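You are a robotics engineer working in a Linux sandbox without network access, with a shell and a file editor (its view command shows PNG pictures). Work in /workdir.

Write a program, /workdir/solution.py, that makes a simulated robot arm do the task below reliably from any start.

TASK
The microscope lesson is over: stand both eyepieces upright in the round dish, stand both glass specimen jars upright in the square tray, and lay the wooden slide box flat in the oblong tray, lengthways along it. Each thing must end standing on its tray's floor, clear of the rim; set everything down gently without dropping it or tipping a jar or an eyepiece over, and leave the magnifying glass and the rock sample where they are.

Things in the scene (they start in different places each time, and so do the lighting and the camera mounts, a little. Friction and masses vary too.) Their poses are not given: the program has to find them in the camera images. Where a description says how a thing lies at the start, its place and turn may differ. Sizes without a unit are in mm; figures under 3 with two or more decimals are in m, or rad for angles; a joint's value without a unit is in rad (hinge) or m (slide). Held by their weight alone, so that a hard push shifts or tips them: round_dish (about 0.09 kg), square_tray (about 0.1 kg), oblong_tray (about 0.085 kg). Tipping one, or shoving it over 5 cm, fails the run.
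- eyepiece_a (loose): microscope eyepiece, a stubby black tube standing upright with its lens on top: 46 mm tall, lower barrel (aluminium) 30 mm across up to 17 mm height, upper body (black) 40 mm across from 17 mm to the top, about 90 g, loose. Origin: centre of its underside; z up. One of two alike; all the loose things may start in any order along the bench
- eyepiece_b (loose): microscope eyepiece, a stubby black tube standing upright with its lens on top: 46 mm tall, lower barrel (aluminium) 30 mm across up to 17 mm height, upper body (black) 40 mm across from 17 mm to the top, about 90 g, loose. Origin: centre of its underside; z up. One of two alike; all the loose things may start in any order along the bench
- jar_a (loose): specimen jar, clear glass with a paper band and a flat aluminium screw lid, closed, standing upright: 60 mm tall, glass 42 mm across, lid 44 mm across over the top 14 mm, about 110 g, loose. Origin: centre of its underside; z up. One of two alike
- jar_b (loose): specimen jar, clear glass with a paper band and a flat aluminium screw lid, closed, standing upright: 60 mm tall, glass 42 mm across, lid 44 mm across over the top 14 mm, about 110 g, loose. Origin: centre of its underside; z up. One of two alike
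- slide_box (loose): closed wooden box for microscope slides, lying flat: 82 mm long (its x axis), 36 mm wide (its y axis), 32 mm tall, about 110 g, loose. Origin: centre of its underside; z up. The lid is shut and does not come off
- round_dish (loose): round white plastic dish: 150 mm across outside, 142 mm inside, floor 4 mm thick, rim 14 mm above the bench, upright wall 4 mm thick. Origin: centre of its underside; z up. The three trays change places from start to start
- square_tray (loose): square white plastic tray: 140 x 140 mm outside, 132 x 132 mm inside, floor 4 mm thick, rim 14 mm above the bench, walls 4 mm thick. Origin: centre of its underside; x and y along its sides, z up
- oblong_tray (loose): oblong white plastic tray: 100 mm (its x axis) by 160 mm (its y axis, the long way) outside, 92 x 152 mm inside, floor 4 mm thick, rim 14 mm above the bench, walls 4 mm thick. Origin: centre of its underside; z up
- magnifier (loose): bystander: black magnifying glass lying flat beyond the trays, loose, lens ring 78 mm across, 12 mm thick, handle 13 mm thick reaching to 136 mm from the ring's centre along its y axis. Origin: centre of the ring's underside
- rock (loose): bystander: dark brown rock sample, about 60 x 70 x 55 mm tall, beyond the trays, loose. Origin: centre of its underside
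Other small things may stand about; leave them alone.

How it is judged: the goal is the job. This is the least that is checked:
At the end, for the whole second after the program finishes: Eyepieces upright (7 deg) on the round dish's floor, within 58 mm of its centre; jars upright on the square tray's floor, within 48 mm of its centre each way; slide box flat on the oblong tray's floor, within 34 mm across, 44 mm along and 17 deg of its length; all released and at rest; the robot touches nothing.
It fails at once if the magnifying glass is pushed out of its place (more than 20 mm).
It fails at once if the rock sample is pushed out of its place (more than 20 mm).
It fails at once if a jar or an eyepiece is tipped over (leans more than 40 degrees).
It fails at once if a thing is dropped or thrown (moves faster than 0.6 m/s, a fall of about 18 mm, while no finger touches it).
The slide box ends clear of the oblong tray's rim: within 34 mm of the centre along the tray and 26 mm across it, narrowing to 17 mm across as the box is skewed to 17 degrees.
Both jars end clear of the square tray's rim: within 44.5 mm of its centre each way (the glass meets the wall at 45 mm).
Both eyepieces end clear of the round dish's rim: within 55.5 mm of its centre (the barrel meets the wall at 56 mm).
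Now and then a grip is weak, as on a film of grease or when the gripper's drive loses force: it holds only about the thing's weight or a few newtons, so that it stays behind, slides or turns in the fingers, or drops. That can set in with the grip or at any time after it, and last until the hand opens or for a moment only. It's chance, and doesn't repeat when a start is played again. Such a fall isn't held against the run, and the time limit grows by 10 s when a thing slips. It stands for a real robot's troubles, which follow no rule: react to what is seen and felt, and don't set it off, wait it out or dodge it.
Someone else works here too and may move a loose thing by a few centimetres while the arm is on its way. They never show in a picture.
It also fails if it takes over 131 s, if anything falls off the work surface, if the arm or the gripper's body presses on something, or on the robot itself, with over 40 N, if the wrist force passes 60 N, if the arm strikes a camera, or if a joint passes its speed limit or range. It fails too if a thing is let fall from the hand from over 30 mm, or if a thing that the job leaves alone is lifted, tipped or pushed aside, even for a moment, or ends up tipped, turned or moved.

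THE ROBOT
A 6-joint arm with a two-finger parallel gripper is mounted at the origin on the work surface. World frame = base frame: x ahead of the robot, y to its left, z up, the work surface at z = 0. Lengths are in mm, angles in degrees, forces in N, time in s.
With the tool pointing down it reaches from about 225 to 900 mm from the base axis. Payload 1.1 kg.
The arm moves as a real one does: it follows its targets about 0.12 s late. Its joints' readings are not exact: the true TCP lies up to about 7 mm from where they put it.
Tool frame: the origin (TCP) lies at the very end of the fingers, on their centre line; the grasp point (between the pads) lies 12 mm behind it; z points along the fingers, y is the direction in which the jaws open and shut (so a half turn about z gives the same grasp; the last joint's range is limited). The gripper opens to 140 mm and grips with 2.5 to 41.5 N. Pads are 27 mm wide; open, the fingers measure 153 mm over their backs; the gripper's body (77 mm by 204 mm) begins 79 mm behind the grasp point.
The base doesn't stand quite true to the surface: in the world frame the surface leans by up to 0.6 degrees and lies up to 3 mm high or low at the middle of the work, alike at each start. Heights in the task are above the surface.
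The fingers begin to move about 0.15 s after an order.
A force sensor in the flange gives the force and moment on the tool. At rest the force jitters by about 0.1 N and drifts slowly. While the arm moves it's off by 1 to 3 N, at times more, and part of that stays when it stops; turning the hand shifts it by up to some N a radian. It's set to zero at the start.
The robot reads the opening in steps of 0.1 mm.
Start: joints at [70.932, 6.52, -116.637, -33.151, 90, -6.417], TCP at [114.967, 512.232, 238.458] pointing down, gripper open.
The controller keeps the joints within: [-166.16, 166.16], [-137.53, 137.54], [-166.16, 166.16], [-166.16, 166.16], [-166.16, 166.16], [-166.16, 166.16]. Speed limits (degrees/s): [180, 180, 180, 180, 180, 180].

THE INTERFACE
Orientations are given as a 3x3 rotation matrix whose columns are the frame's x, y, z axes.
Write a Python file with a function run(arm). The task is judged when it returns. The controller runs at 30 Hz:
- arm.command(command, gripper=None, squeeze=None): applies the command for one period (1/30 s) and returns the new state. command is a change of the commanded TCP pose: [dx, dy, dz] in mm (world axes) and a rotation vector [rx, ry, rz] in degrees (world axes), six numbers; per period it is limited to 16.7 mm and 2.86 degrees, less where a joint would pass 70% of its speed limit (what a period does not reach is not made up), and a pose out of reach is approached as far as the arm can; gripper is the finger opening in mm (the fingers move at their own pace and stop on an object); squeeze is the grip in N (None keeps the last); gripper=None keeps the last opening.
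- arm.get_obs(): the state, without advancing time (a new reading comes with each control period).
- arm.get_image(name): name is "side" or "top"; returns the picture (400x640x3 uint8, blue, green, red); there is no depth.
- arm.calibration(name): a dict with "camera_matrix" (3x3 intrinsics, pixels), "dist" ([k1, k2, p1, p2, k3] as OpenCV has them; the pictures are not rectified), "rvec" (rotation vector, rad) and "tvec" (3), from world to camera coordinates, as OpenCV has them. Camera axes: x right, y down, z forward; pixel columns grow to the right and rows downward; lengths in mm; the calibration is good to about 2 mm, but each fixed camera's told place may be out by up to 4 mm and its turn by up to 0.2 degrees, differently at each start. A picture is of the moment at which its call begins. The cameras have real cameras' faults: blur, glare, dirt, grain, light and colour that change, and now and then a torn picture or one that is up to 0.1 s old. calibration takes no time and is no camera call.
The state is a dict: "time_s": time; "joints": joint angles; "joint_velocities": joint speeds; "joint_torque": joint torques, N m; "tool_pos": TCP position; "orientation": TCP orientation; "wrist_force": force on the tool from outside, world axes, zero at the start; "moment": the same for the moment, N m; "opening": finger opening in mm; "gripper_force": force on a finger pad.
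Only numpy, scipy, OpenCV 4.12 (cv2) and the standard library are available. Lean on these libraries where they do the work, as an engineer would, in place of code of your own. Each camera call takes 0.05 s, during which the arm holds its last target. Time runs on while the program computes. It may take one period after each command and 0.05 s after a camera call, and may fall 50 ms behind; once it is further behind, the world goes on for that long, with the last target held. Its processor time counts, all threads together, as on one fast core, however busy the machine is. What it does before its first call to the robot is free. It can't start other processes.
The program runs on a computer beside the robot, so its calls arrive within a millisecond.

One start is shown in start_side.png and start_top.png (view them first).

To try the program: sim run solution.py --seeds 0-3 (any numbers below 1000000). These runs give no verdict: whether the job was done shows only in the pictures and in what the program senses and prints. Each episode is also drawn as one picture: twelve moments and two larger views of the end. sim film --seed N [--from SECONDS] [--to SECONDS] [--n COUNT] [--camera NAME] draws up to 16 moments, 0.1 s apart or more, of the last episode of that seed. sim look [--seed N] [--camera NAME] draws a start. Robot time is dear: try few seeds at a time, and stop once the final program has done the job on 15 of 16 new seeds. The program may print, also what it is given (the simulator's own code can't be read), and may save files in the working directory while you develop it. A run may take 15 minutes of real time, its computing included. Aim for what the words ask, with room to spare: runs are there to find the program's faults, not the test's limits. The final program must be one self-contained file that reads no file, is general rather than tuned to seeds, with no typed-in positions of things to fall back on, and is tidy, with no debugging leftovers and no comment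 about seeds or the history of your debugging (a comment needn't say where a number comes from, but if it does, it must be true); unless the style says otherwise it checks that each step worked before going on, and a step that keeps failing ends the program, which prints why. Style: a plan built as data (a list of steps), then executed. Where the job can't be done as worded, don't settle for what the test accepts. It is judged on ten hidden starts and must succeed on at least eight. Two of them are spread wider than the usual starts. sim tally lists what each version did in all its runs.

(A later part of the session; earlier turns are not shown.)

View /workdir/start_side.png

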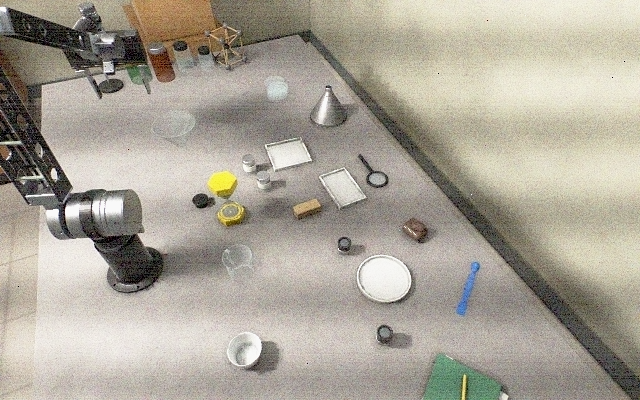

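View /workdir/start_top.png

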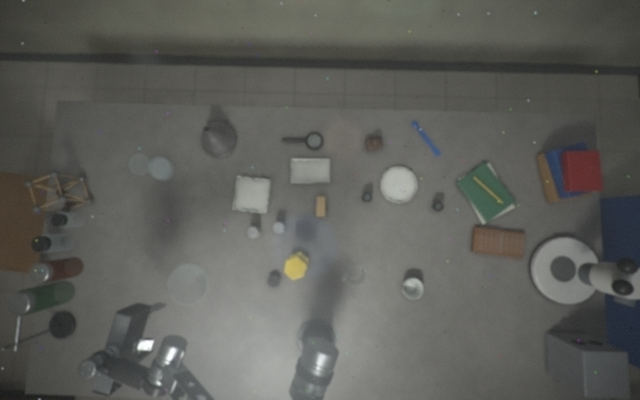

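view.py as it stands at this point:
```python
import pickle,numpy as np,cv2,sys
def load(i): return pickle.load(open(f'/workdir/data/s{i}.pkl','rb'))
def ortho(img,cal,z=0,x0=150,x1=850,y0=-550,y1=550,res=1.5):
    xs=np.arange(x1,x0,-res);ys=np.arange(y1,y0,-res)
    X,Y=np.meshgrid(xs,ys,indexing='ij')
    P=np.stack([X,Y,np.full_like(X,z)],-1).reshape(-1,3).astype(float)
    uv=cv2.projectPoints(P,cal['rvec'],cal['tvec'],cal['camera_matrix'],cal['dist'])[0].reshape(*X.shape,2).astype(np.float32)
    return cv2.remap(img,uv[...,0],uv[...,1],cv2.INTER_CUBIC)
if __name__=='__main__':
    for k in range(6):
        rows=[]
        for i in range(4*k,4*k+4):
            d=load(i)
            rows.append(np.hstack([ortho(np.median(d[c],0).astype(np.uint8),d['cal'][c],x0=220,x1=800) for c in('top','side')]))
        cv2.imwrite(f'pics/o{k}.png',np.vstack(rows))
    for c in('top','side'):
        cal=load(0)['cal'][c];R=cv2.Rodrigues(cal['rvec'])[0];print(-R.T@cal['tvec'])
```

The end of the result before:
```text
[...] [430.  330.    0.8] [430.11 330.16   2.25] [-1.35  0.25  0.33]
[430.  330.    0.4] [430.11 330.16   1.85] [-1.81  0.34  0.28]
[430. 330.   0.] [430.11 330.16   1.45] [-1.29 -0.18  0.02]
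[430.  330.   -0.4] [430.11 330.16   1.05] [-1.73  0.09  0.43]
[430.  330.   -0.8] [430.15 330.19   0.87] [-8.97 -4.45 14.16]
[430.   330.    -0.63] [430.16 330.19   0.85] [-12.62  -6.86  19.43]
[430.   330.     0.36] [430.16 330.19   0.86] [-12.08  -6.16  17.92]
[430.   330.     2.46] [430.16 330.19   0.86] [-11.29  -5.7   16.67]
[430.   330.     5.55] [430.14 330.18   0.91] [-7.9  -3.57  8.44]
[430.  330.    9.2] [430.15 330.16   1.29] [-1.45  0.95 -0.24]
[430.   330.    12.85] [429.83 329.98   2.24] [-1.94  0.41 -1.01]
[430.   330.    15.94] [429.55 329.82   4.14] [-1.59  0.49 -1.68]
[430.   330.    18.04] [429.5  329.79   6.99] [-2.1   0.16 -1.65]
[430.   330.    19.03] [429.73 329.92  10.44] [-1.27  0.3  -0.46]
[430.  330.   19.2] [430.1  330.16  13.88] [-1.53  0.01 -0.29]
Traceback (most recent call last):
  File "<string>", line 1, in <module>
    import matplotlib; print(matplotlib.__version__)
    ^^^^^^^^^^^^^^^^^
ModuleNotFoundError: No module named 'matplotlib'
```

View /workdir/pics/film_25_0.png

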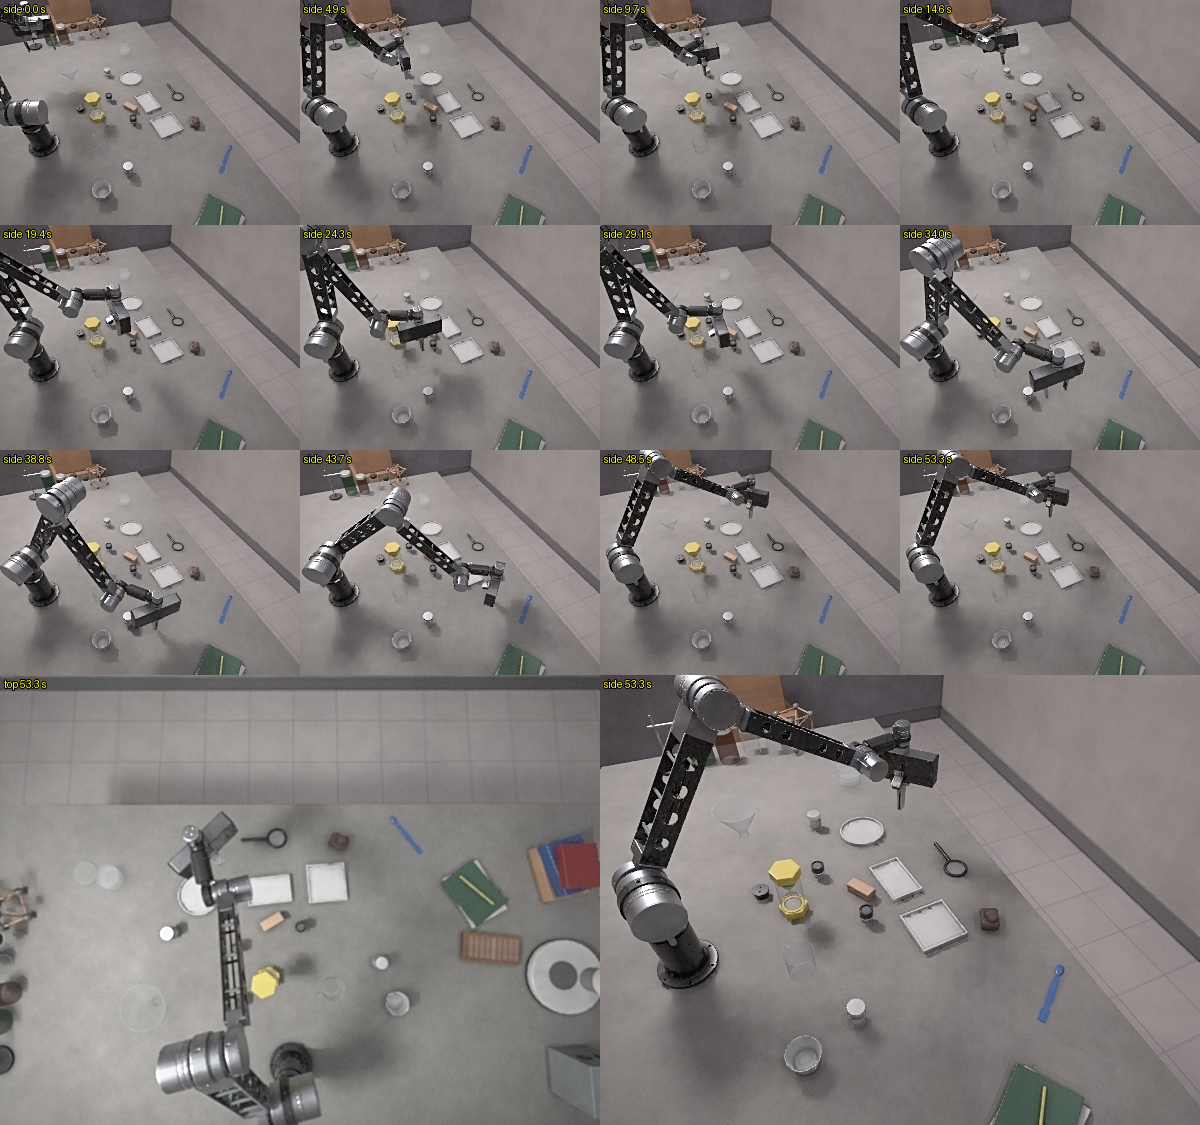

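```bash
cd /workdir; python3 - <<'E'
from view import *
T=[]
for i in (0,5,6,11,12,20):
    d=load(i); im=np.mean(d['side'],0).astype(np.uint8)
    T.append(cv2.resize(im[120:345,220:420],None,fx=3.2,fy=3.2,interpolation=cv2.INTER_CUBIC))
cv2.imwrite('pics/t.png',np.vstack([np.hstack(T[:3]),np.hstack(T[3:])]))
for i in range(24):
    d=load(i)
    print(i,[ (np.round(np.std(np.diff(np.array(d[c],float)[:,120:300,220:420],axis=0),axis=(1,2,3))/1.41,1).tolist(), np.ptp(np.mean(d[c],axis=(1,2,3))).round(1)) for c in('side','top')])
E
```

View /workdir/pics/t.png

```text
0 [([2.0, 2.0, 2.0, 2.0, 2.0, 2.0, 2.0], np.float64(1.8)), ([1.3, 1.3, 1.3, 1.3, 1.3, 1.3, 1.3], np.float64(0.0))]
1 [([0.4, 0.4, 0.4, 0.4, 0.4, 0.4, 0.4], np.float64(0.0)), ([1.2, 1.2, 1.2, 1.2, 1.2, 1.2, 1.2], np.float64(0.0))]
2 [([0.5, 0.5, 0.5, 0.5, 0.5, 0.5, 0.5], np.float64(0.1)), ([2.1, 2.1, 2.2, 2.1, 2.2, 2.2, 2.1], np.float64(0.9))]
3 [([1.2, 1.2, 1.1, 1.1, 1.1, 1.1, 1.2], np.float64(0.1)), ([1.3, 1.3, 1.3, 1.3, 1.3, 1.3, 1.3], np.float64(0.2))]
4 [([6.3, 6.3, 6.3, 6.2, 6.3, 6.3, 6.3], np.float64(0.7)), ([3.1, 3.2, 3.2, 3.1, 3.3, 3.1, 3.1], np.float64(2.0))]
5 [([1.6, 1.5, 1.5, 1.5, 1.5, 1.5, 1.5], np.float64(0.1)), ([1.2, 1.2, 1.2, 1.2, 1.2, 1.2, 1.2], np.float64(0.0))]
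6 [([3.7, 3.5, 3.6, 3.5, 3.5, 3.7, 3.6], np.float64(2.4)), ([2.7, 2.7, 2.8, 2.6, 2.8, 2.7, 2.6], np.float64(1.6))]
7 [([2.1, 2.2, 2.2, 2.1, 2.2, 2.2, 2.1], np.float64(0.7)), ([1.3, 1.3, 1.3, 1.3, 1.3, 1.3, 1.3], np.float64(0.3))]
8 [([0.9, 0.9, 0.9, 0.9, 0.9, 0.9, 0.9], np.float64(0.0)), ([3.1, 3.0, 3.0, 3.1, 2.9, 3.1, 3.1], np.float64(1.5))]
9 [([1.1, 1.1, 1.1, 1.1, 1.1, 1.1, 1.1], np.float64(0.3)), ([2.6, 2.5, 2.6, 2.6, 2.6, 2.6, 2.6], np.float64(0.4))]
10 [([6.6, 6.3, 6.4, 6.7, 6.2, 6.5, 6.5], np.float64(2.1)), ([1.2, 1.2, 1.2, 1.2, 1.2, 1.2, 1.2], np.float64(0.0))]
11 [([17.7, 17.0, 17.5, 16.9, 16.3, 17.7, 17.0], np.float64(5.2)), ([13.2, 14.3, 13.6, 12.9, 14.0, 13.3, 14.2], np.float64(9.5))]
12 [([8.7, 9.0, 8.6, 8.9, 9.0, 8.6, 9.0], np.float64(3.0)), ([1.2, 1.2, 1.2, 1.3, 1.2, 1.2, 1.3], np.float64(0.0))]
13 [([0.5, 0.5, 0.5, 0.5, 0.5, 0.5, 0.5], np.float64(0.1)), ([1.7, 1.7, 1.7, 1.7, 1.7, 1.7, 1.7], np.float64(0.1))]
14 [([1.5, 1.5, 1.5, 1.5, 1.5, 1.5, 1.5], np.float64(0.8)), ([8.9, 8.5, 8.8, 8.9, 8.8, 9.0, 8.6], np.float64(4.6))]
15 [([2.0, 1.9, 2.0, 2.0, 2.0, 2.0, 1.9], np.float64(0.6)), ([1.2, 1.3, 1.3, 1.3, 1.2, 1.3, 1.3], np.float64(0.0))]
16 [([1.4, 1.4, 1.4, 1.4, 1.4, 1.4, 1.4], np.float64(0.0)), ([1.6, 1.7, 1.6, 1.6, 1.6, 1.7, 1.6], np.float64(0.2))]
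17 [([5.9, 5.9, 5.9, 5.9, 5.9, 5.9, 5.9], np.float64(0.4)), ([3.2, 3.0, 3.1, 3.2, 3.0, 3.1, 3.1], np.float64(1.9))]
18 [([1.5, 1.5, 1.5, 1.5, 1.5, 1.5, 1.5], np.float64(0.0)), ([1.1, 1.1, 1.1, 1.1, 1.1, 1.1, 1.1], np.float64(0.0))]
19 [([0.4, 0.4, 0.4, 0.4, 0.4, 0.4, 0.4], np.float64(0.0)), ([1.4, 1.4, 1.4, 1.4, 1.4, 1.4, 1.4], np.float64(0.0))]
20 [([0.4, 0.4, 0.4, 0.4, 0.4, 0.4, 0.4], np.float64(0.0)), ([15.5, 16.2, 14.8, 15.2, 15.9, 15.1, 16.5], np.float64(10.6))]
21 [([6.9, 6.8, 6.9, 6.9, 6.9, 6.8, 6.9], np.float64(0.2)), ([1.4, 1.4, 1.4, 1.4, 1.4, 1.4, 1.4], np.float64(0.3))]
22 [([0.9, 0.9, 0.9, 0.9, 0.9, 0.9, 0.9], np.float64(0.2)), ([9.8, 10.8, 9.7, 10.0, 10.6, 9.7, 10.7], np.float64(6.8))]
23 [([2.3, 2.2, 2.3, 2.3, 2.2, 2.3, 2.3], np.float64(0.5)), ([1.3, 1.3, 1.3, 1.3, 1.3, 1.3, 1.3], np.float64(0.0))]
```

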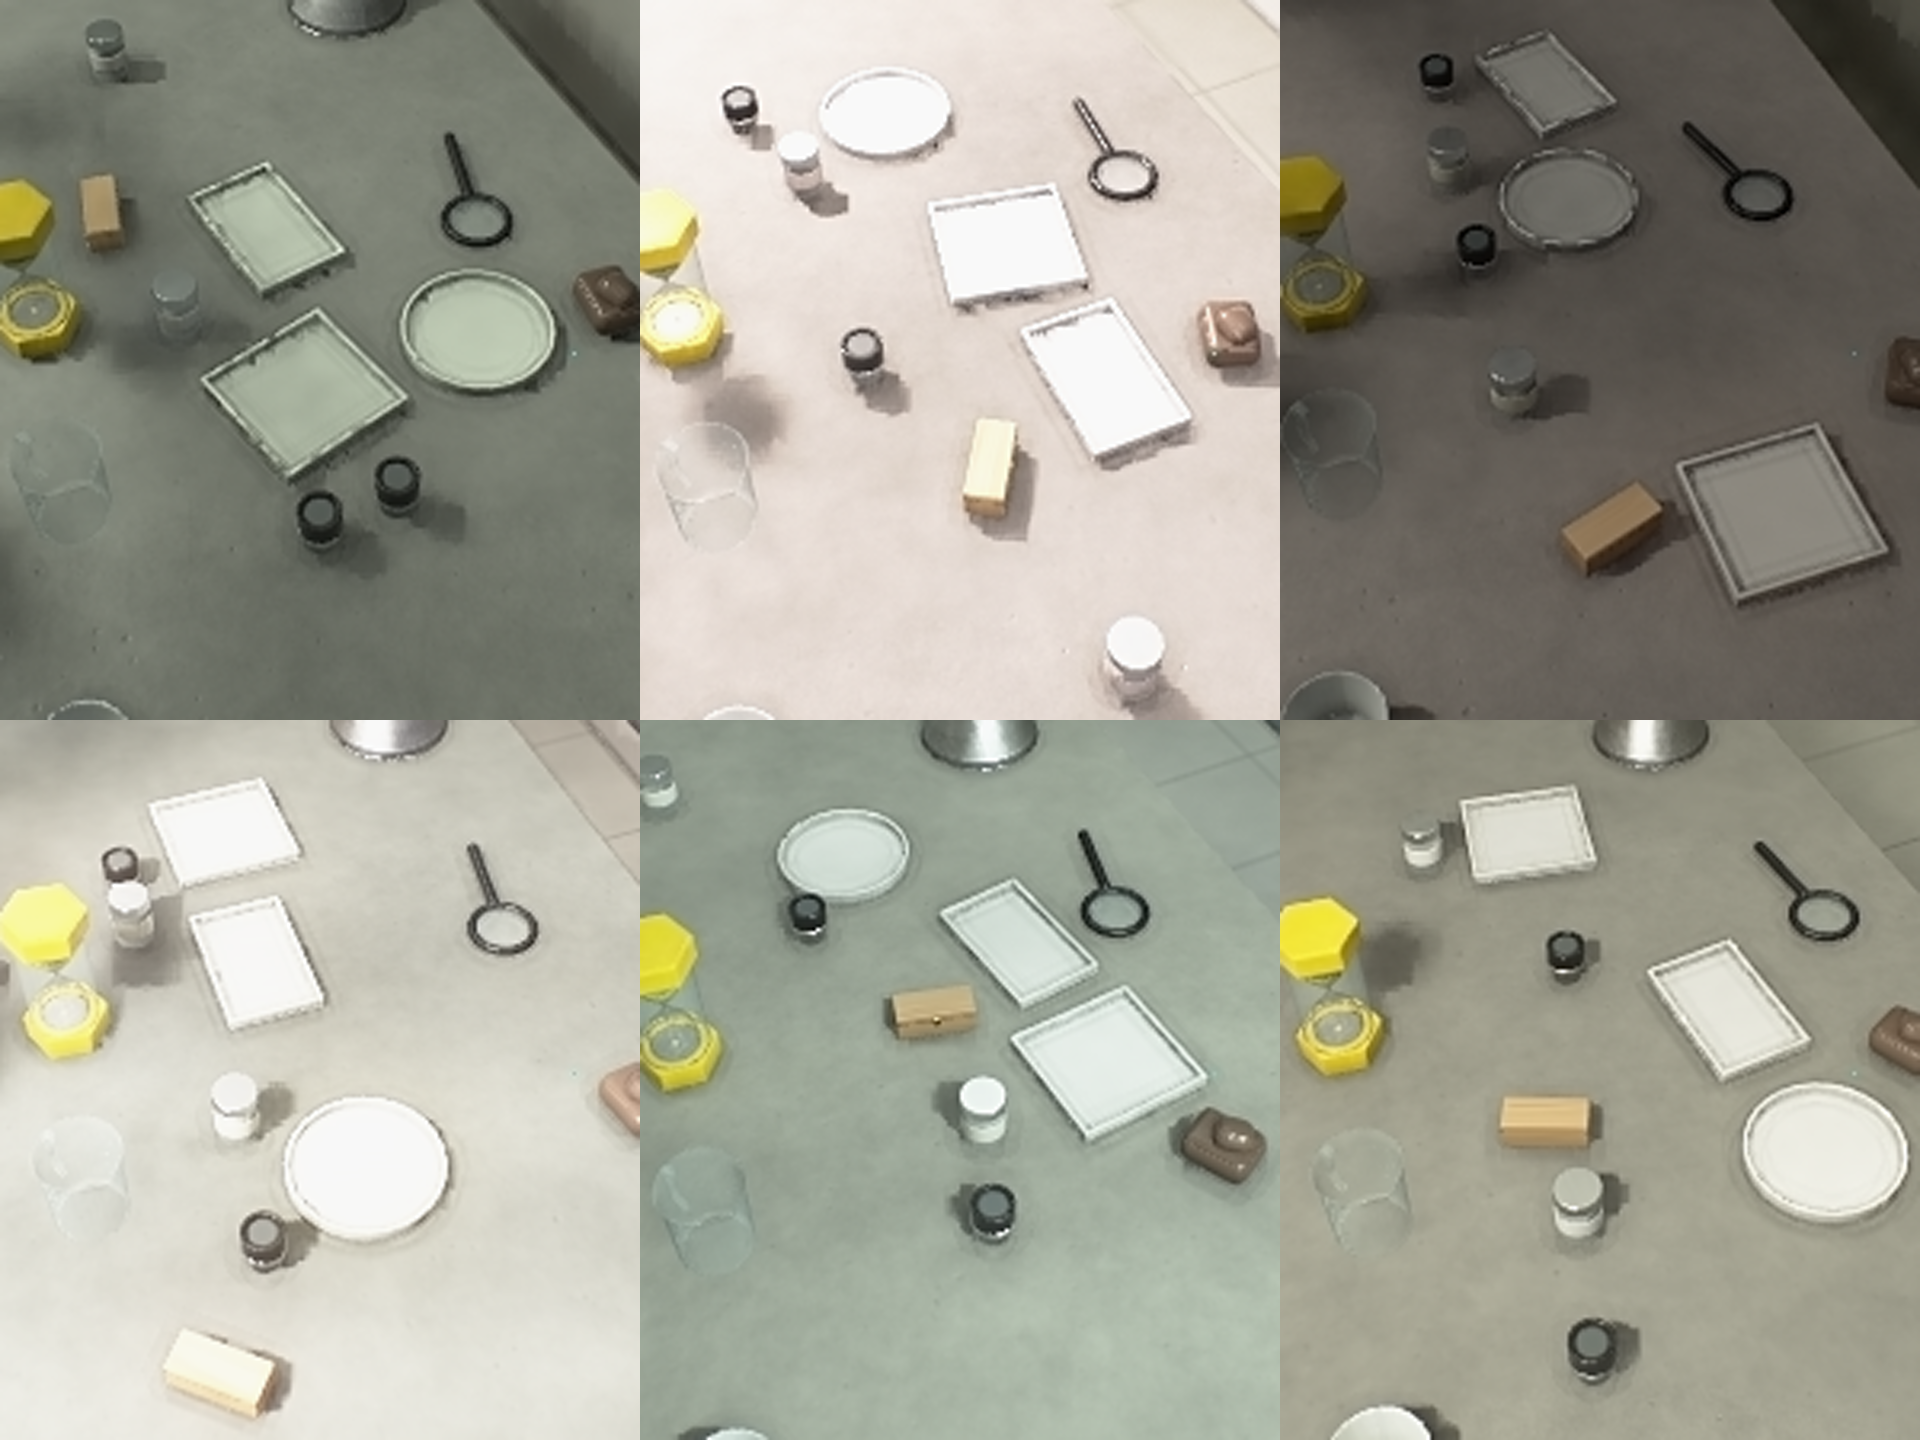

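```bash
cd /workdir; cat > vis.py <<'E'
from dataclasses import dataclass, field

import cv2
import numpy as np
from scipy import ndimage, optimize

cv2.setNumThreads(1)

# ---------------------------------------------------------------- the things


def disc(diameter):
    a = np.linspace(0, 2 * np.pi, 32, endpoint=False)
    return diameter / 2 * np.stack([np.cos(a), np.sin(a)], 1)


def rect(length, width):
    return np.array([[1, 1], [-1, 1], [-1, -1], [1, -1]]) * [length / 2, width / 2]


@dataclass(frozen=True, eq=False)
class Kind:
    """Shape and looks of a thing. Its yaw is the direction of its long side."""
    name: str
    outline: np.ndarray
    height: float
    period: float       # turn after which it looks the same, 0 if round
    parts: tuple        # (outline, bottom, top, shade against the bench), painted in order
    cues: dict          # weight of each kind of edge, see edges()
    count: int = 1


def tray(name, outline, period):
    return Kind(name, outline, 14, period,
                ((outline, 0, 14, 0.2), (outline, 14, 14, 1)), {"light": 1})


EYEPIECE = Kind("eyepiece", disc(40), 46, 0,
                ((disc(40), 17, 46, -1), (disc(25), 46, 46, -0.4)), {"light": 1}, 2)
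JAR = Kind("jar", disc(44), 60, 0,
           ((disc(42), 8, 32, 0.7), (disc(42), 32, 46, -0.1), (disc(44), 46, 60, 0.1),
            (disc(44), 60, 60, 1)), {"light": 0.5, "any": 0.5}, 2)
BOX = Kind("slide box", rect(82, 36), 32, 180,
           ((rect(82, 36), 0, 32, 0.7), (rect(82, 36), 32, 32, 1)), {"wood": 1})
DISH = tray("round dish", disc(150), 0)
SQUARE = tray("square tray", rect(140, 140), 90)
OBLONG = tray("oblong tray", rect(160, 100), 180)
KINDS = (DISH, SQUARE, OBLONG, BOX, EYEPIECE, JAR)


def turn(points, yaw):
    c, s = np.cos(np.radians(yaw)), np.sin(np.radians(yaw))
    return np.asarray(points, float) @ np.array([[c, s], [-s, c]])


def bench_z(xy):
    return 0.9 + 0.008 * (xy[0] - 430) - 0.001 * xy[1]


class Camera:
    def __init__(self, name, calibration):
        self.name = name
        self.matrix = np.array(calibration["camera_matrix"], float)
        self.dist = np.array(calibration["dist"], float)
        self.rotation = cv2.Rodrigues(np.array(calibration["rvec"], float))[0]
        self.centre = -self.rotation.T @ np.ravel(calibration["tvec"])

    def project(self, points):
        local = (np.reshape(points, (-1, 3)) - self.centre) @ self.rotation.T
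        return cv2.projectPoints(local, np.zeros(3), np.zeros(3), self.matrix, self.dist)[0][:, 0]

    def cast(self, points, z):
        """Where the lines of sight through the points meet the level z."""
        ray = points - self.centre
        return self.centre[:2] + ray[..., :2] * (z - self.centre[2]) / ray[..., 2:]

    def plan_map(self, corner, z, step, shape):
        """Pixel map for a plan view of level z: rows run along x, columns along y."""
        grid = np.column_stack([[0, step, 0], [step, 0, 0], [*corner, z] - self.centre])
        return cv2.initUndistortRectifyMap(self.matrix, self.dist, np.linalg.inv(self.rotation @ grid),
                                           np.eye(3), shape[::-1], cv2.CV_32FC2)[0]


def edges(image, cue, step, blur, floor):
    smooth = cv2.GaussianBlur(image, (0, 0), blur / step)
    gx = cv2.Sobel(smooth, cv2.CV_32F, 0, 1, scale=1 / (8 * step))
    gy = cv2.Sobel(smooth, cv2.CV_32F, 1, 0, scale=1 / (8 * step))
    power = gx * gx + gy * gy
    scale = 1 / np.sqrt(cv2.GaussianBlur(power, (0, 0), 5 / step) + floor ** 2)
    gx, gy = gx * scale, gy * scale
    if cue != "any":
        return gx, gy
    size = np.sqrt(power) * scale + 1e-6
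    return (gx * gx - gy * gy) / size, 2 * gx * gy / size


class View:
    def __init__(self, camera, picture):
        self.camera = camera
        blue, green, red = cv2.split(np.log(picture.astype(np.float32) + 10))
        light = (blue + green + red) / 3
        self.layers = {"light": light, "any": light, "wood": red - blue}
        self.clear = np.ones(light.shape, np.float32)

    def template(self, kind, xy, yaw, step, reach, top_only):
        n = int(reach / step)
        canvas = np.zeros((2 * n + 1, 2 * n + 1), np.float32)
        for outline, bottom, top, shade in kind.parts:
            if top_only: bottom = top = kind.height
            flat = turn(outline, yaw) + xy
            solid = np.vstack([np.column_stack([flat, np.full(len(flat), z)]) for z in (bottom, top)])
            seen = (self.camera.cast(solid, kind.height) - xy) / step + n
            hull = cv2.convexHull(np.round(seen[:, ::-1] * 16).astype(np.int32))
            mask = np.zeros((4 * len(canvas),) * 2, np.uint8)
            cv2.fillConvexPoly(mask, hull * 4 + 24, 255, cv2.LINE_8, 4)
            cover = cv2.resize(mask, canvas.shape, interpolation=cv2.INTER_AREA) / np.float32(255)
            canvas += cover * (shade - canvas)
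        return canvas

    def match(self, kind, xy, span, step, yaws, top_only=False):
        blur = max(2.0, step)
        slant = np.linalg.norm(xy - self.camera.centre[:2]) / self.camera.centre[2]
        reach = np.linalg.norm(kind.outline, axis=1).max() + 10 + (0 if top_only else slant * kind.height)
        n, half = int(reach / step), np.round(np.broadcast_to(span, 2) / step).astype(int)
        grid = self.camera.plan_map(xy - (half + n) * step, kind.height + bench_z(xy), step, tuple(2 * (half + n) + 1))
        clear = cv2.remap(self.clear, grid, None, cv2.INTER_LINEAR)
        found = {cue: [e * clear for e in edges(cv2.remap(self.layers[cue], grid, None, cv2.INTER_CUBIC, borderMode=cv2.BORDER_REPLICATE), cue, step, blur, FLOOR)]
                 for cue in kind.cues}
        scores, shares = [], []
        for yaw in yaws:
            canvas = self.template(kind, xy, yaw, step, reach, top_only)
            score = 0
            for cue, weight in kind.cues.items():
                wanted = edges(canvas, cue, step, blur + 1, 0.03)
                power = wanted[0] ** 2 + wanted[1] ** 2
                for have, want in zip(found[cue], wanted):
                    score = score + weight / power.sum() * cv2.matchTemplate(have, want, cv2.TM_CCORR)
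            scores.append(score)
            shares.append(cv2.matchTemplate(clear, power / power.sum(), cv2.TM_CCORR))
        return np.array(scores), np.array(shares)

FLOOR=0.004
def peak(scores, xy, step, yaws):
    k,i,j=np.unravel_index(np.argmax(scores),scores.shape)
    return xy+(np.array([i,j])-np.array(scores.shape[1:])//2)*step, yaws[k], scores[k,i,j]
E
cat > t1.py <<'E'
from vis import *
from view import load, ortho
import time,pickle,sys,glob
np.set_printoptions(precision=2,suppress=True,linewidth=200)
C=np.array([520.,0]);SP=np.array([330,600])
res={}
for s in range(len(glob.glob('data/s*.pkl'))):
    d=load(s);t=time.process_time()
    V=[View(Camera(c,d['cal'][c]),np.mean(d[c],0)) for c in('top','side')]
    for k in KINDS:
        step=5 if k.height<20 else 3.5
        yaws=np.arange(0,k.period or 1,10.)
        sc=sum(v.match(k,C,SP,step,yaws,True)[0] for v in V)/2
        out=[]
        for n in range(k.count+(1 if k.height<20 else 4)):
            xy,yaw,v0=peak(sc,C,step,yaws)
            I,J=np.indices(sc.shape[1:]);P=C+(np.stack([I,J],-1)-np.array(sc.shape[1:])//2)*step
            sc[:,np.linalg.norm(P-xy,axis=-1)<35]=-1
            ys=yaw+np.arange(-6,7,3.) if k.period else [0]
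            st=2 if k.height<20 else 1
            f=[peak(v.match(k,xy,10,st,ys)[0],xy,st,ys) for v in V]
            out.append((xy,v0,f))
        out.sort(key=lambda o:-o[2][0][2]-o[2][1][2])
        res[s,k.name]=out
    print(s,round(time.process_time()-t,2),end='; ')
pickle.dump(res,open('data/res.pkl','wb'))
for k in KINDS:
    print('\n',k.name)
    for s in range(len(res)//6):
        o=res[s,k.name]
        print(s,' | '.join('%4d %4d %.2f t%.2f s%.2f'%(*x[0],x[1],x[2][0][2],x[2][1][2])+(' d%3d %3d %2d'%(*(x[2][1][0]-x[2][0][0]),x[2][1][1]-x[2][0][1]) if i<k.count else '') for i,x in enumerate(o[:k.count+1])))
E
python3 t1.py
```

```text
0 1.16; 1 1.12; 2 1.08; 3 0.9; 4 0.79; 5 0.77; 6 0.76; 7 0.8; 8 0.8; 9 0.75; 10 0.77; 11 0.76; 12 0.78; 13 0.75; 14 0.79; 15 0.75; 16 0.77; 17 1.07; 18 0.84; 19 0.89; 20 0.85; 21 0.81; 22 0.84; 23 0.79; 
 round dish
0  680 -110 0.94 t1.05 s0.59 d  0 -12  0 |  500 -105 0.85 t0.75 s0.35
1  600  340 0.88 t0.98 s0.58 d -6  -6  0 |  640 -130 0.89 t0.79 s0.38
2  540  250 0.93 t1.02 s0.61 d -2   0  0 |  615 -230 0.83 t0.76 s0.34
3  525  120 0.87 t1.00 s0.57 d -2  -4  0 |  620 -135 0.84 t0.79 s0.32
4  640  270 1.09 t1.05 s0.74 d -2  -2  0 |  695 -145 1.01 t0.75 s0.39
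5  605  300 0.81 t1.03 s0.50 d  0   2  0 |  640   50 0.81 t0.81 s0.35
6  575  130 0.96 t0.91 s0.53 d  2   2  0 |  615 -300 0.98 t0.78 s0.36
7  665  -70 0.81 t1.01 s0.50 d -4   0  0 |  620  180 0.76 t0.73 s0.30
8  690  -75 1.04 t1.04 s0.75 d -4  -8  0 |  535 -365 0.91 t0.77 s0.38
9  665  250 0.87 t1.03 s0.58 d-12   0  0 |  610   65 0.76 t0.69 s0.40
10  665 -110 1.07 t1.06 s0.69 d -2   4  0 |  640  300 0.92 t0.79 s0.43
11  510 -190 0.90 t0.86 s0.70 d  4   2  0 |  530  305 0.74 t0.58 s0.44
12  550  285 1.07 t1.04 s0.74 d -8   0  0 |  675 -110 0.99 t0.77 s0.41
13  560  115 0.98 t1.04 s0.65 d -6  -2  0 |  560  320 0.87 t0.77 s0.43
14  660  165 0.89 t0.97 s0.60 d  0  -8  0 |  680 -180 0.88 t0.78 s0.35
15  630   20 1.03 t1.04 s0.69 d -4  -6  0 |  680 -200 0.98 t0.80 s0.38
16  535  235 1.06 t1.03 s0.77 d  2   0  0 |  670  -50 0.98 t0.78 s0.45
17  650 -180 0.82 t1.03 s0.51 d  4  -6  0 |  585  330 0.77 t0.76 s0.33
18  550 -210 0.93 t1.05 s0.59 d  0   2  0 |  620  345 0.92 t0.80 s0.42
19  675  -80 1.15 t1.07 s0.82 d  0  -4  0 |  545 -335 0.96 t0.73 s0.42
20  670 -240 1.14 t1.05 s0.80 d  0  -2  0 |  575  300 0.95 t0.82 s0.50
21  665  265 0.64 t0.90 s0.38 d -8 -14  0 |  580  100 0.66 t0.72 s0.24
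22  665   65 0.93 t1.02 s0.59 d -2   0  0 |  625 -165 0.82 t0.76 s0.31
23  675 -230 0.89 t1.01 s0.56 d -6  -2  0 |  565  235 0.87 t0.79 s0.38

 square tray
0  500 -105 0.93 t1.03 s0.62 d  2 -12  0 |  680 -105 0.64 t0.52 s0.25
1  640 -130 0.91 t1.03 s0.64 d -6  -6  0 |  635   75 0.59 t0.63 s0.44
2  615 -225 0.85 t1.00 s0.59 d  0   2  3 |  505   20 0.67 t0.61 s0.45
3  625 -135 0.80 t1.01 s0.55 d  0  -2  0 |  725  145 0.74 t0.67 s0.48
4  690 -145 1.03 t1.01 s0.64 d  2  -2  0 |  565   75 0.70 t0.59 s0.49
5  640   50 0.86 t1.06 s0.63 d  2   0  0 |  670 -160 0.76 t0.71 s0.49
6  615 -300 0.97 t1.02 s0.57 d  2   4  0 |  595  315 0.63 t0.57 s0.46
7  625  180 0.76 t1.02 s0.46 d -2   2  0 |  620 -370 0.61 t0.57 s0.44
8  535 -370 0.91 t1.05 s0.74 d -2  -4  0 |  690  -75 0.64 t0.49 s0.29
9  610   65 0.84 t1.02 s0.63 d-10   0  0 |  665 -205 0.77 t0.61 s0.58
10  640  305 0.90 t1.05 s0.66 d -4   6  0 |  515   90 0.71 t0.63 s0.49
11  530  305 0.86 t0.81 s0.76 d  4   2  0 |  505 -185 0.59 t0.46 s0.31
12  675 -110 0.96 t0.99 s0.62 d -4  -2  3 |  550  285 0.66 t0.46 s0.26
13  560  325 0.96 t1.04 s0.69 d -6  -2  0 |  725 -170 0.73 t0.67 s0.51
14  680 -180 0.88 t1.02 s0.59 d  0  -6  0 |  530   45 0.58 t0.56 s0.50
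15  680 -200 1.02 t1.05 s0.62 d -2  -6  0 |  495  185 0.61 t0.56 s0.42
16  670  -50 0.99 t1.02 s0.70 d  2   0  0 |  525 -150 0.69 t0.66 s0.44
17  585  335 0.83 t1.01 s0.56 d  2  -6  0 |  665   50 0.72 t0.67 s0.51
18  620  350 0.90 t0.97 s0.59 d  0   8  0 |  630    0 0.56 t0.53 s0.38
19  545 -340 1.02 t1.02 s0.73 d -2  -6  0 |  675  -80 0.74 t0.52 s0.35
20  575  300 1.06 t1.06 s0.85 d  0  -6  0 |  670 -235 0.69 t0.46 s0.32
21  580  100 0.69 t0.95 s0.38 d -8 -12  0 |  715 -170 0.52 t0.55 s0.44
22  625 -165 0.79 t1.00 s0.53 d -2   0  0 |  590  310 0.60 t0.57 s0.41
23  565  235 0.86 t1.04 s0.61 d -8  -4  0 |  635   25 0.67 t0.60 s0.42

 oblong tray
0  545  110 0.87 t1.03 s0.60 d  2 -14  0 |  495 -100 0.68 t0.53 s0.31
1  615   80 0.86 t0.97 s0.66 d -6  -6  0 |  655 -145 0.66 t0.49 s0.40
2  530   35 0.87 t1.03 s0.60 d  0   0  0 |  625 -240 0.60 t0.47 s0.34
3  700  150 0.81 t1.01 s0.55 d -2  -6  0 |  550  115 0.66 t0.48 s0.35
4  595   85 1.05 t1.05 s0.73 d  0  -2  0 |  690 -140 0.63 t0.40 s0.23
5  645 -150 0.93 t1.06 s0.63 d  0  -2  0 |  235   90 0.57 t0.42 s0.40
6  615  325 0.94 t0.94 s0.58 d  2   2  0 |  555  125 0.66 t0.48 s0.40
7  600 -355 0.61 t0.96 s0.41 d -2   2  0 |  650  -55 0.54 t0.47 s0.21
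8  645  175 1.00 t1.04 s0.75 d -2  -8  0 |  685  -75 0.58 t0.44 s0.20
9  640 -200 0.88 t1.01 s0.60 d -8   0  0 |  245   75 0.60 t0.45 s0.47
10  540   95 0.99 t1.06 s0.68 d -2   6  0 |  645 -120 0.67 t0.46 s0.31
11  500   95 0.76 t0.66 s0.76 d  4   2  0 |  520  285 0.52 t0.43 s0.40
12  670   75 1.00 t1.03 s0.62 d -6   0  0 |  680 -120 0.71 t0.50 s0.30
13  700 -160 0.96 t1.04 s0.59 d -6  -2  3 |  565  135 0.62 t0.44 s0.33
14  510   45 0.83 t1.01 s0.57 d  2  -6  0 |  690 -190 0.71 t0.55 s0.46
15  525  190 0.95 t1.05 s0.68 d -2  -4  0 |  695 -185 0.69 t0.53 s0.39
16  500 -160 0.96 t1.00 s0.68 d  2   0  0 |  515  230 0.61 t0.49 s0.32
17  640   65 0.80 t1.01 s0.57 d  4  -8  0 |  565  315 0.62 t0.49 s0.39
18  610    5 0.91 t1.01 s0.63 d  0   2  0 |  415  160 0.57 t0.41 s0.44
19  480  250 1.10 t1.08 s0.77 d  0  -2  0 |  690  -90 0.69 t0.53 s0.33
20  665  -45 1.06 t1.06 s0.75 d  0  -4  0 |  580  300 0.66 t0.40 s0.32
21  695 -155 0.62 t0.96 s0.43 d -8  -8  0 |  575  105 0.58 t0.51 s0.31
22  565  320 0.84 t0.99 s0.54 d -4   0  0 |  640 -180 0.66 t0.55 s0.40
23  615   25 0.83 t1.04 s0.53 d -6  -4  0 |  690 -215 0.66 t0.50 s0.28

 slide box
0  401  196 1.01 t0.97 s0.89 d  8  -8  3 |  810 -150 0.68 t0.69 s0.67
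1  506   70 0.72 t0.93 s0.72 d -6   2  0 |  786 -189 0.76 t0.70 s0.59
2  390 -486 1.08 t0.92 s0.90 d  1   2  6 |  397 -451 0.65 t0.68 s0.54
3  499  427 0.65 t0.95 s0.66 d  4   1  0 |  779 -136 0.54 t0.60 s0.37
4  495 -112 0.80 t0.80 s0.71 d -9 -10  3 |  516  -84 0.56 t0.80 s0.54
5  499 -217 0.51 t0.93 s0.43 d  3 -20 -12 |  772 -175 0.73 t0.69 s0.65
6  471 -280 0.90 t0.90 s0.80 d -7  -5  3 |  796 -220 0.74 t0.70 s0.53
7  376  297 0.87 t0.92 s0.68 d  2  -8  0 |  376  332 0.58 t0.71 s0.64
8  446  297 0.65 t0.86 s0.71 d -8   0 -6 |  807 -189 0.63 t0.63 s0.50
9  439   14 0.80 t0.82 s0.77 d-12  -3  6 |  772 -182 0.66 t0.67 s0.62
10  460  297 0.92 t0.94 s0.76 d -7  -2 -3 |  796 -164 0.79 t0.72 s0.58
11  327 -357 0.44 t0.67 s0.40 d -6 -18 12 |  278   52 0.55 t0.40 s0.55
12  544   17 0.80 t0.91 s0.82 d -7  -4  0 |  716 -245 0.70 t0.66 s0.65
13  548 -255 0.95 t0.92 s0.80 d -9  -9  6 |  555 -220 0.65 t0.77 s0.51
14  324  304 0.81 t1.00 s0.53 d  2   3  0 |  803 -210 0.64 t0.50 s0.55
15  376  448 0.83 t0.95 s0.80 d  1   1  0 |  810 -164 0.69 t0.60 s0.56
16  558  399 0.87 t0.93 s0.79 d -3 -11 -3 |  803 -192 0.58 t0.60 s0.52
17  432  175 0.67 t0.86 s0.68 d  3 -12  0 |  810 -154 0.64 t0.71 s0.59
18  387 -259 0.69 t0.95 s0.59 d -9  -6  3 |  786 -220 0.74 t0.67 s0.63
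19  509  448 0.78 t0.95 s0.84 d -4   3  3 |  786 -175 0.67 t0.70 s0.59
20  450 -108 0.81 t0.96 s0.80 d  4  -3  0 |  807 -161 0.69 t0.63 s0.60
21  509  -84 0.75 t0.88 s0.69 d -5  -9  0 |  509 -119 0.53 t0.48 s0.58
22  432  318 0.79 t0.91 s0.70 d -2  -6  0 |  453  346 0.56 t0.79 s0.57
23  446 -469 0.99 t0.96 s0.86 d -3  -4  0 |  786 -136 0.70 t0.67 s0.63

 eyepiece
0  527 -259 0.56 t0.80 s0.83 d -1 -10  0 |  453 -262 0.63 t0.79 s0.77 d  1  -9  0 |  236  168 0.52 t0.78 s0.48
1  404  189 0.63 t0.84 s0.72 d -6  -7  0 |  478  -38 0.62 t0.83 s0.69 d -7  -7  0 |  243 -420 0.62 t0.52 s0.41
2  352  283 0.90 t0.92 s0.84 d -2  -2  0 |  569  385 0.82 t0.91 s0.78 d -3  -2  0 |  443 -140 0.80 t0.64 s0.67
3  499 -479 1.03 t0.94 s0.87 d -1  -1  0 |  457 -252 0.93 t0.89 s0.73 d -1  -3  0 |  481 -161 0.59 t0.53 s0.79
4  397  339 0.91 t0.97 s0.68 d -4  -4  0 |  408  178 0.82 t0.92 s0.69 d -2  -5  0 |  233  171 0.60 t0.78 s0.50
5  450  353 0.72 t0.86 s0.74 d  0  -2  0 |  443  -45 0.87 t0.88 s0.69 d -1  -2  0 |  443  -80 0.56 t0.61 s0.50
6  457   70 0.98 t1.04 s0.67 d  3  -2  0 |  495  350 0.95 t0.88 s0.67 d  2  -3  0 |  268 -395 0.64 t0.50 s0.51
7  362 -458 1.04 t0.92 s0.87 d -1   0  0 |  404 -189 1.00 t0.95 s0.80 d -1  -1  0 |  219  157 0.60 t0.58 s0.76
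8  460  -14 0.64 t0.95 s0.80 d -4 -12  0 |  362 -385 0.72 t0.93 s0.80 d -2  -7  0 |  233  171 0.57 t0.75 s0.27
9  383 -315 0.64 t0.96 s0.84 d -8  -1  0 |  327  -52 0.51 t0.41 s0.47 d -4  -4  0 |  352  241 0.55 t0.58 s0.30
10  383  259 0.76 t0.93 s0.70 d -4   3  0 |  523 -115 0.88 t0.89 s0.73 d -3   3  0 |  226  164 0.52 t0.72 s0.67
11  397 -241 0.78 t0.92 s0.76 d  4  -2  0 |  401  259 0.68 t0.64 s0.66 d  4  -1  0 |  453 -115 0.54 t0.34 s0.42
12  492 -231 0.78 t0.93 s0.73 d -5  -4  0 |  474  189 0.72 t0.82 s0.75 d -9  -7  0 |  229  175 0.69 t0.84 s0.50
13  436 -101 0.71 t0.95 s0.69 d -6  -3  0 |  366  322 0.59 t0.49 s0.49 d -4   4  0 |  355  199 0.56 t0.55 s0.42
14  541 -115 0.66 t0.90 s0.78 d  1 -11  0 |  513 -238 0.67 t0.86 s0.76 d -1  -9  0 |  219  150 0.64 t0.38 s0.78
15  527 -367 0.72 t0.94 s0.82 d -2  -5  0 |  429  -35 0.68 t0.87 s0.74 d -3  -9  0 |  222  150 0.70 t0.38 s0.82
16  481 -451 0.92 t0.97 s0.95 d  3  -3  0 |  460   28 0.87 t0.92 s0.77 d  0  -7  0 |  796 -196 0.75 t0.72 s0.30
17  450 -490 0.78 t1.00 s0.87 d  3  -8  0 |  527  -42 0.81 t0.95 s0.75 d  2  -9  0 |  226  154 0.55 t0.61 s0.56
18  422   45 0.92 t1.02 s0.61 d -1   0  0 |  383  231 0.88 t0.90 s0.71 d -3   2  0 |  226  168 0.55 t0.62 s0.72
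19  450 -462 0.70 t0.74 s0.94 d -3  -6  0 |  471  -80 0.75 t0.83 s0.75 d -3  -8  0 |  233  175 0.57 t0.77 s0.39
20  394 -350 0.79 t0.88 s0.84 d  1  -4  0 |  541   73 0.75 t0.91 s0.79 d -2 -10  0 |  222  147 0.58 t0.21 s0.77
21  464 -199 0.58 t0.96 s0.79 d -6 -11  0 |  471  154 0.69 t0.96 s0.66 d -6 -12  0 |  222  154 0.53 t0.37 s0.72
22  415 -350 0.96 t0.87 s0.81 d  0  -1  0 |  408  175 0.88 t0.92 s0.73 d -1  -3  0 |  219  157 0.58 t0.49 s0.75
23  509 -238 0.77 t0.89 s0.78 d -5  -6  0 |  352  413 0.67 t0.92 s0.70 d -8  -9  0 |  215  147 0.71 t0.38 s0.82

 jar
0  425   28 0.69 t1.08 s0.47 d  2 -12  0 |  481  441 0.41 t0.77 s0.21 d  6  -4  0 |  397  175 0.54 t0.55 s0.28
1  355 -311 0.92 t1.04 s0.69 d -5  -2  0 |  460  430 0.87 t0.76 s0.49 d -5  -3  0 |  800   49 0.59 t0.66 s0.21
2  425 -231 0.91 t0.95 s0.63 d -1   2  0 |  453 -101 0.90 t0.92 s0.60 d -2   1  0 |  789   28 0.47 t0.71 s0.19
3  499 -126 0.94 t0.98 s0.59 d  0  -3  0 |  411  189 0.85 t0.91 s0.55 d  0  -4  0 |  824   70 0.55 t0.66 s0.16
4  471 -238 0.93 t0.94 s0.59 d  2  -1  0 |  404 -287 0.92 t0.87 s0.65 d  3  -2  0 |  803   38 0.48 t0.67 s0.24
5  520 -420 0.82 t0.93 s0.61 d  2  -2  0 |  481  234 0.89 t0.98 s0.45 d  0   0  0 |  215 -392 0.42 t0.39 s0.52
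6  436 -105 0.73 t1.02 s0.42 d  3   4  0 |  464  206 0.45 t0.82 s0.16 d  7   7  0 |  761   66 0.49 t0.75 s0.20
7  478  -77 0.93 t1.03 s0.60 d -2   1  0 |  474   70 0.81 t1.05 s0.47 d -1   3  0 |  786   59 0.48 t0.65 s0.25
8  411  147 0.90 t1.00 s0.71 d -2  -6  0 |  544 -154 0.86 t0.99 s0.62 d -2  -4  0 |  229 -350 0.49 t0.66 s0.27
9  446 -238 0.86 t1.01 s0.64 d -8  -1  0 |  338  280 0.82 t0.69 s0.55 d -8  -6  0 |  747    7 0.47 t0.78 s0.20
10  450  -52 0.94 t1.06 s0.69 d -1   5  0 |  509 -350 1.01 t1.02 s0.69 d  0   5  0 |  761   59 0.42 t0.77 s0.17
11  415 -101 0.76 t0.88 s0.60 d  6   2  0 |  394  182 0.71 t0.72 s0.54 d  4   2  0 |  779  427 0.51 t0.43 s0.38
12  530 -133 0.94 t1.03 s0.67 d -5   2  0 |  779   70 0.43 t0.73 s0.19 d  8  -4  0 |  775  374 0.49 t0.30 s0.43
13  551 -150 0.93 t1.01 s0.67 d -6  -2  0 |  355  234 0.87 t0.93 s0.43 d -6  -2  0 |  754   24 0.61 t0.79 s0.20
14  404  168 0.41 t0.74 s0.38 d -2  -2  0 |  796   91 0.48 t0.68 s0.26 d  7 -11  0 |  369 -423 0.49 t0.21 s0.68
15  485  -98 0.89 t1.05 s0.64 d -2  -2  0 |  390  199 0.58 t1.02 s0.40 d -1   3  0 |  807   35 0.56 t0.66 s0.21
16  401 -171 0.57 t1.01 s0.44 d  4   5  0 |  397  203 0.41 t0.77 s0.29 d  3   3  0 |  793  108 0.54 t0.65 s0.28
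17  478 -168 0.83 t1.00 s0.59 d  4  -7  0 |  443  301 0.89 t0.82 s0.55 d  3  -7  0 |  765   52 0.60 t0.75 s0.20
18  443 -378 0.66 t0.62 s0.50 d  0   0  0 |  782   35 0.36 t0.73 s0.15 d  6  -5  0 |  222 -388 0.35 t0.37 s0.41
19  548 -136 0.95 t1.08 s0.65 d  0  -3  0 |  324  287 0.89 t0.98 s0.50 d -1  -2  0 |  800   73 0.47 t0.70 s0.28
20  436 -217 0.92 t0.98 s0.62 d  2   1  0 |  457  301 0.56 t0.91 s0.43 d  2   0  0 |  814   42 0.62 t0.71 s0.25
21  523 -238 0.72 t0.75 s0.66 d -5  -9  0 |  761   45 0.64 t0.78 s0.23 d -5  -3  0 |  492  234 0.43 t0.85 s0.15
22  492 -189 0.96 t0.90 s0.69 d -2  -1  0 |  467  -10 0.93 t1.01 s0.57 d -2  -1  0 |  789   10 0.43 t0.63 s0.21
23  488   66 0.90 t1.04 s0.59 d -7  -2  0 |  513  -49 0.92 t1.06 s0.56 d -6  -2  0 |  744   63 0.56 t0.78 s0.18
```

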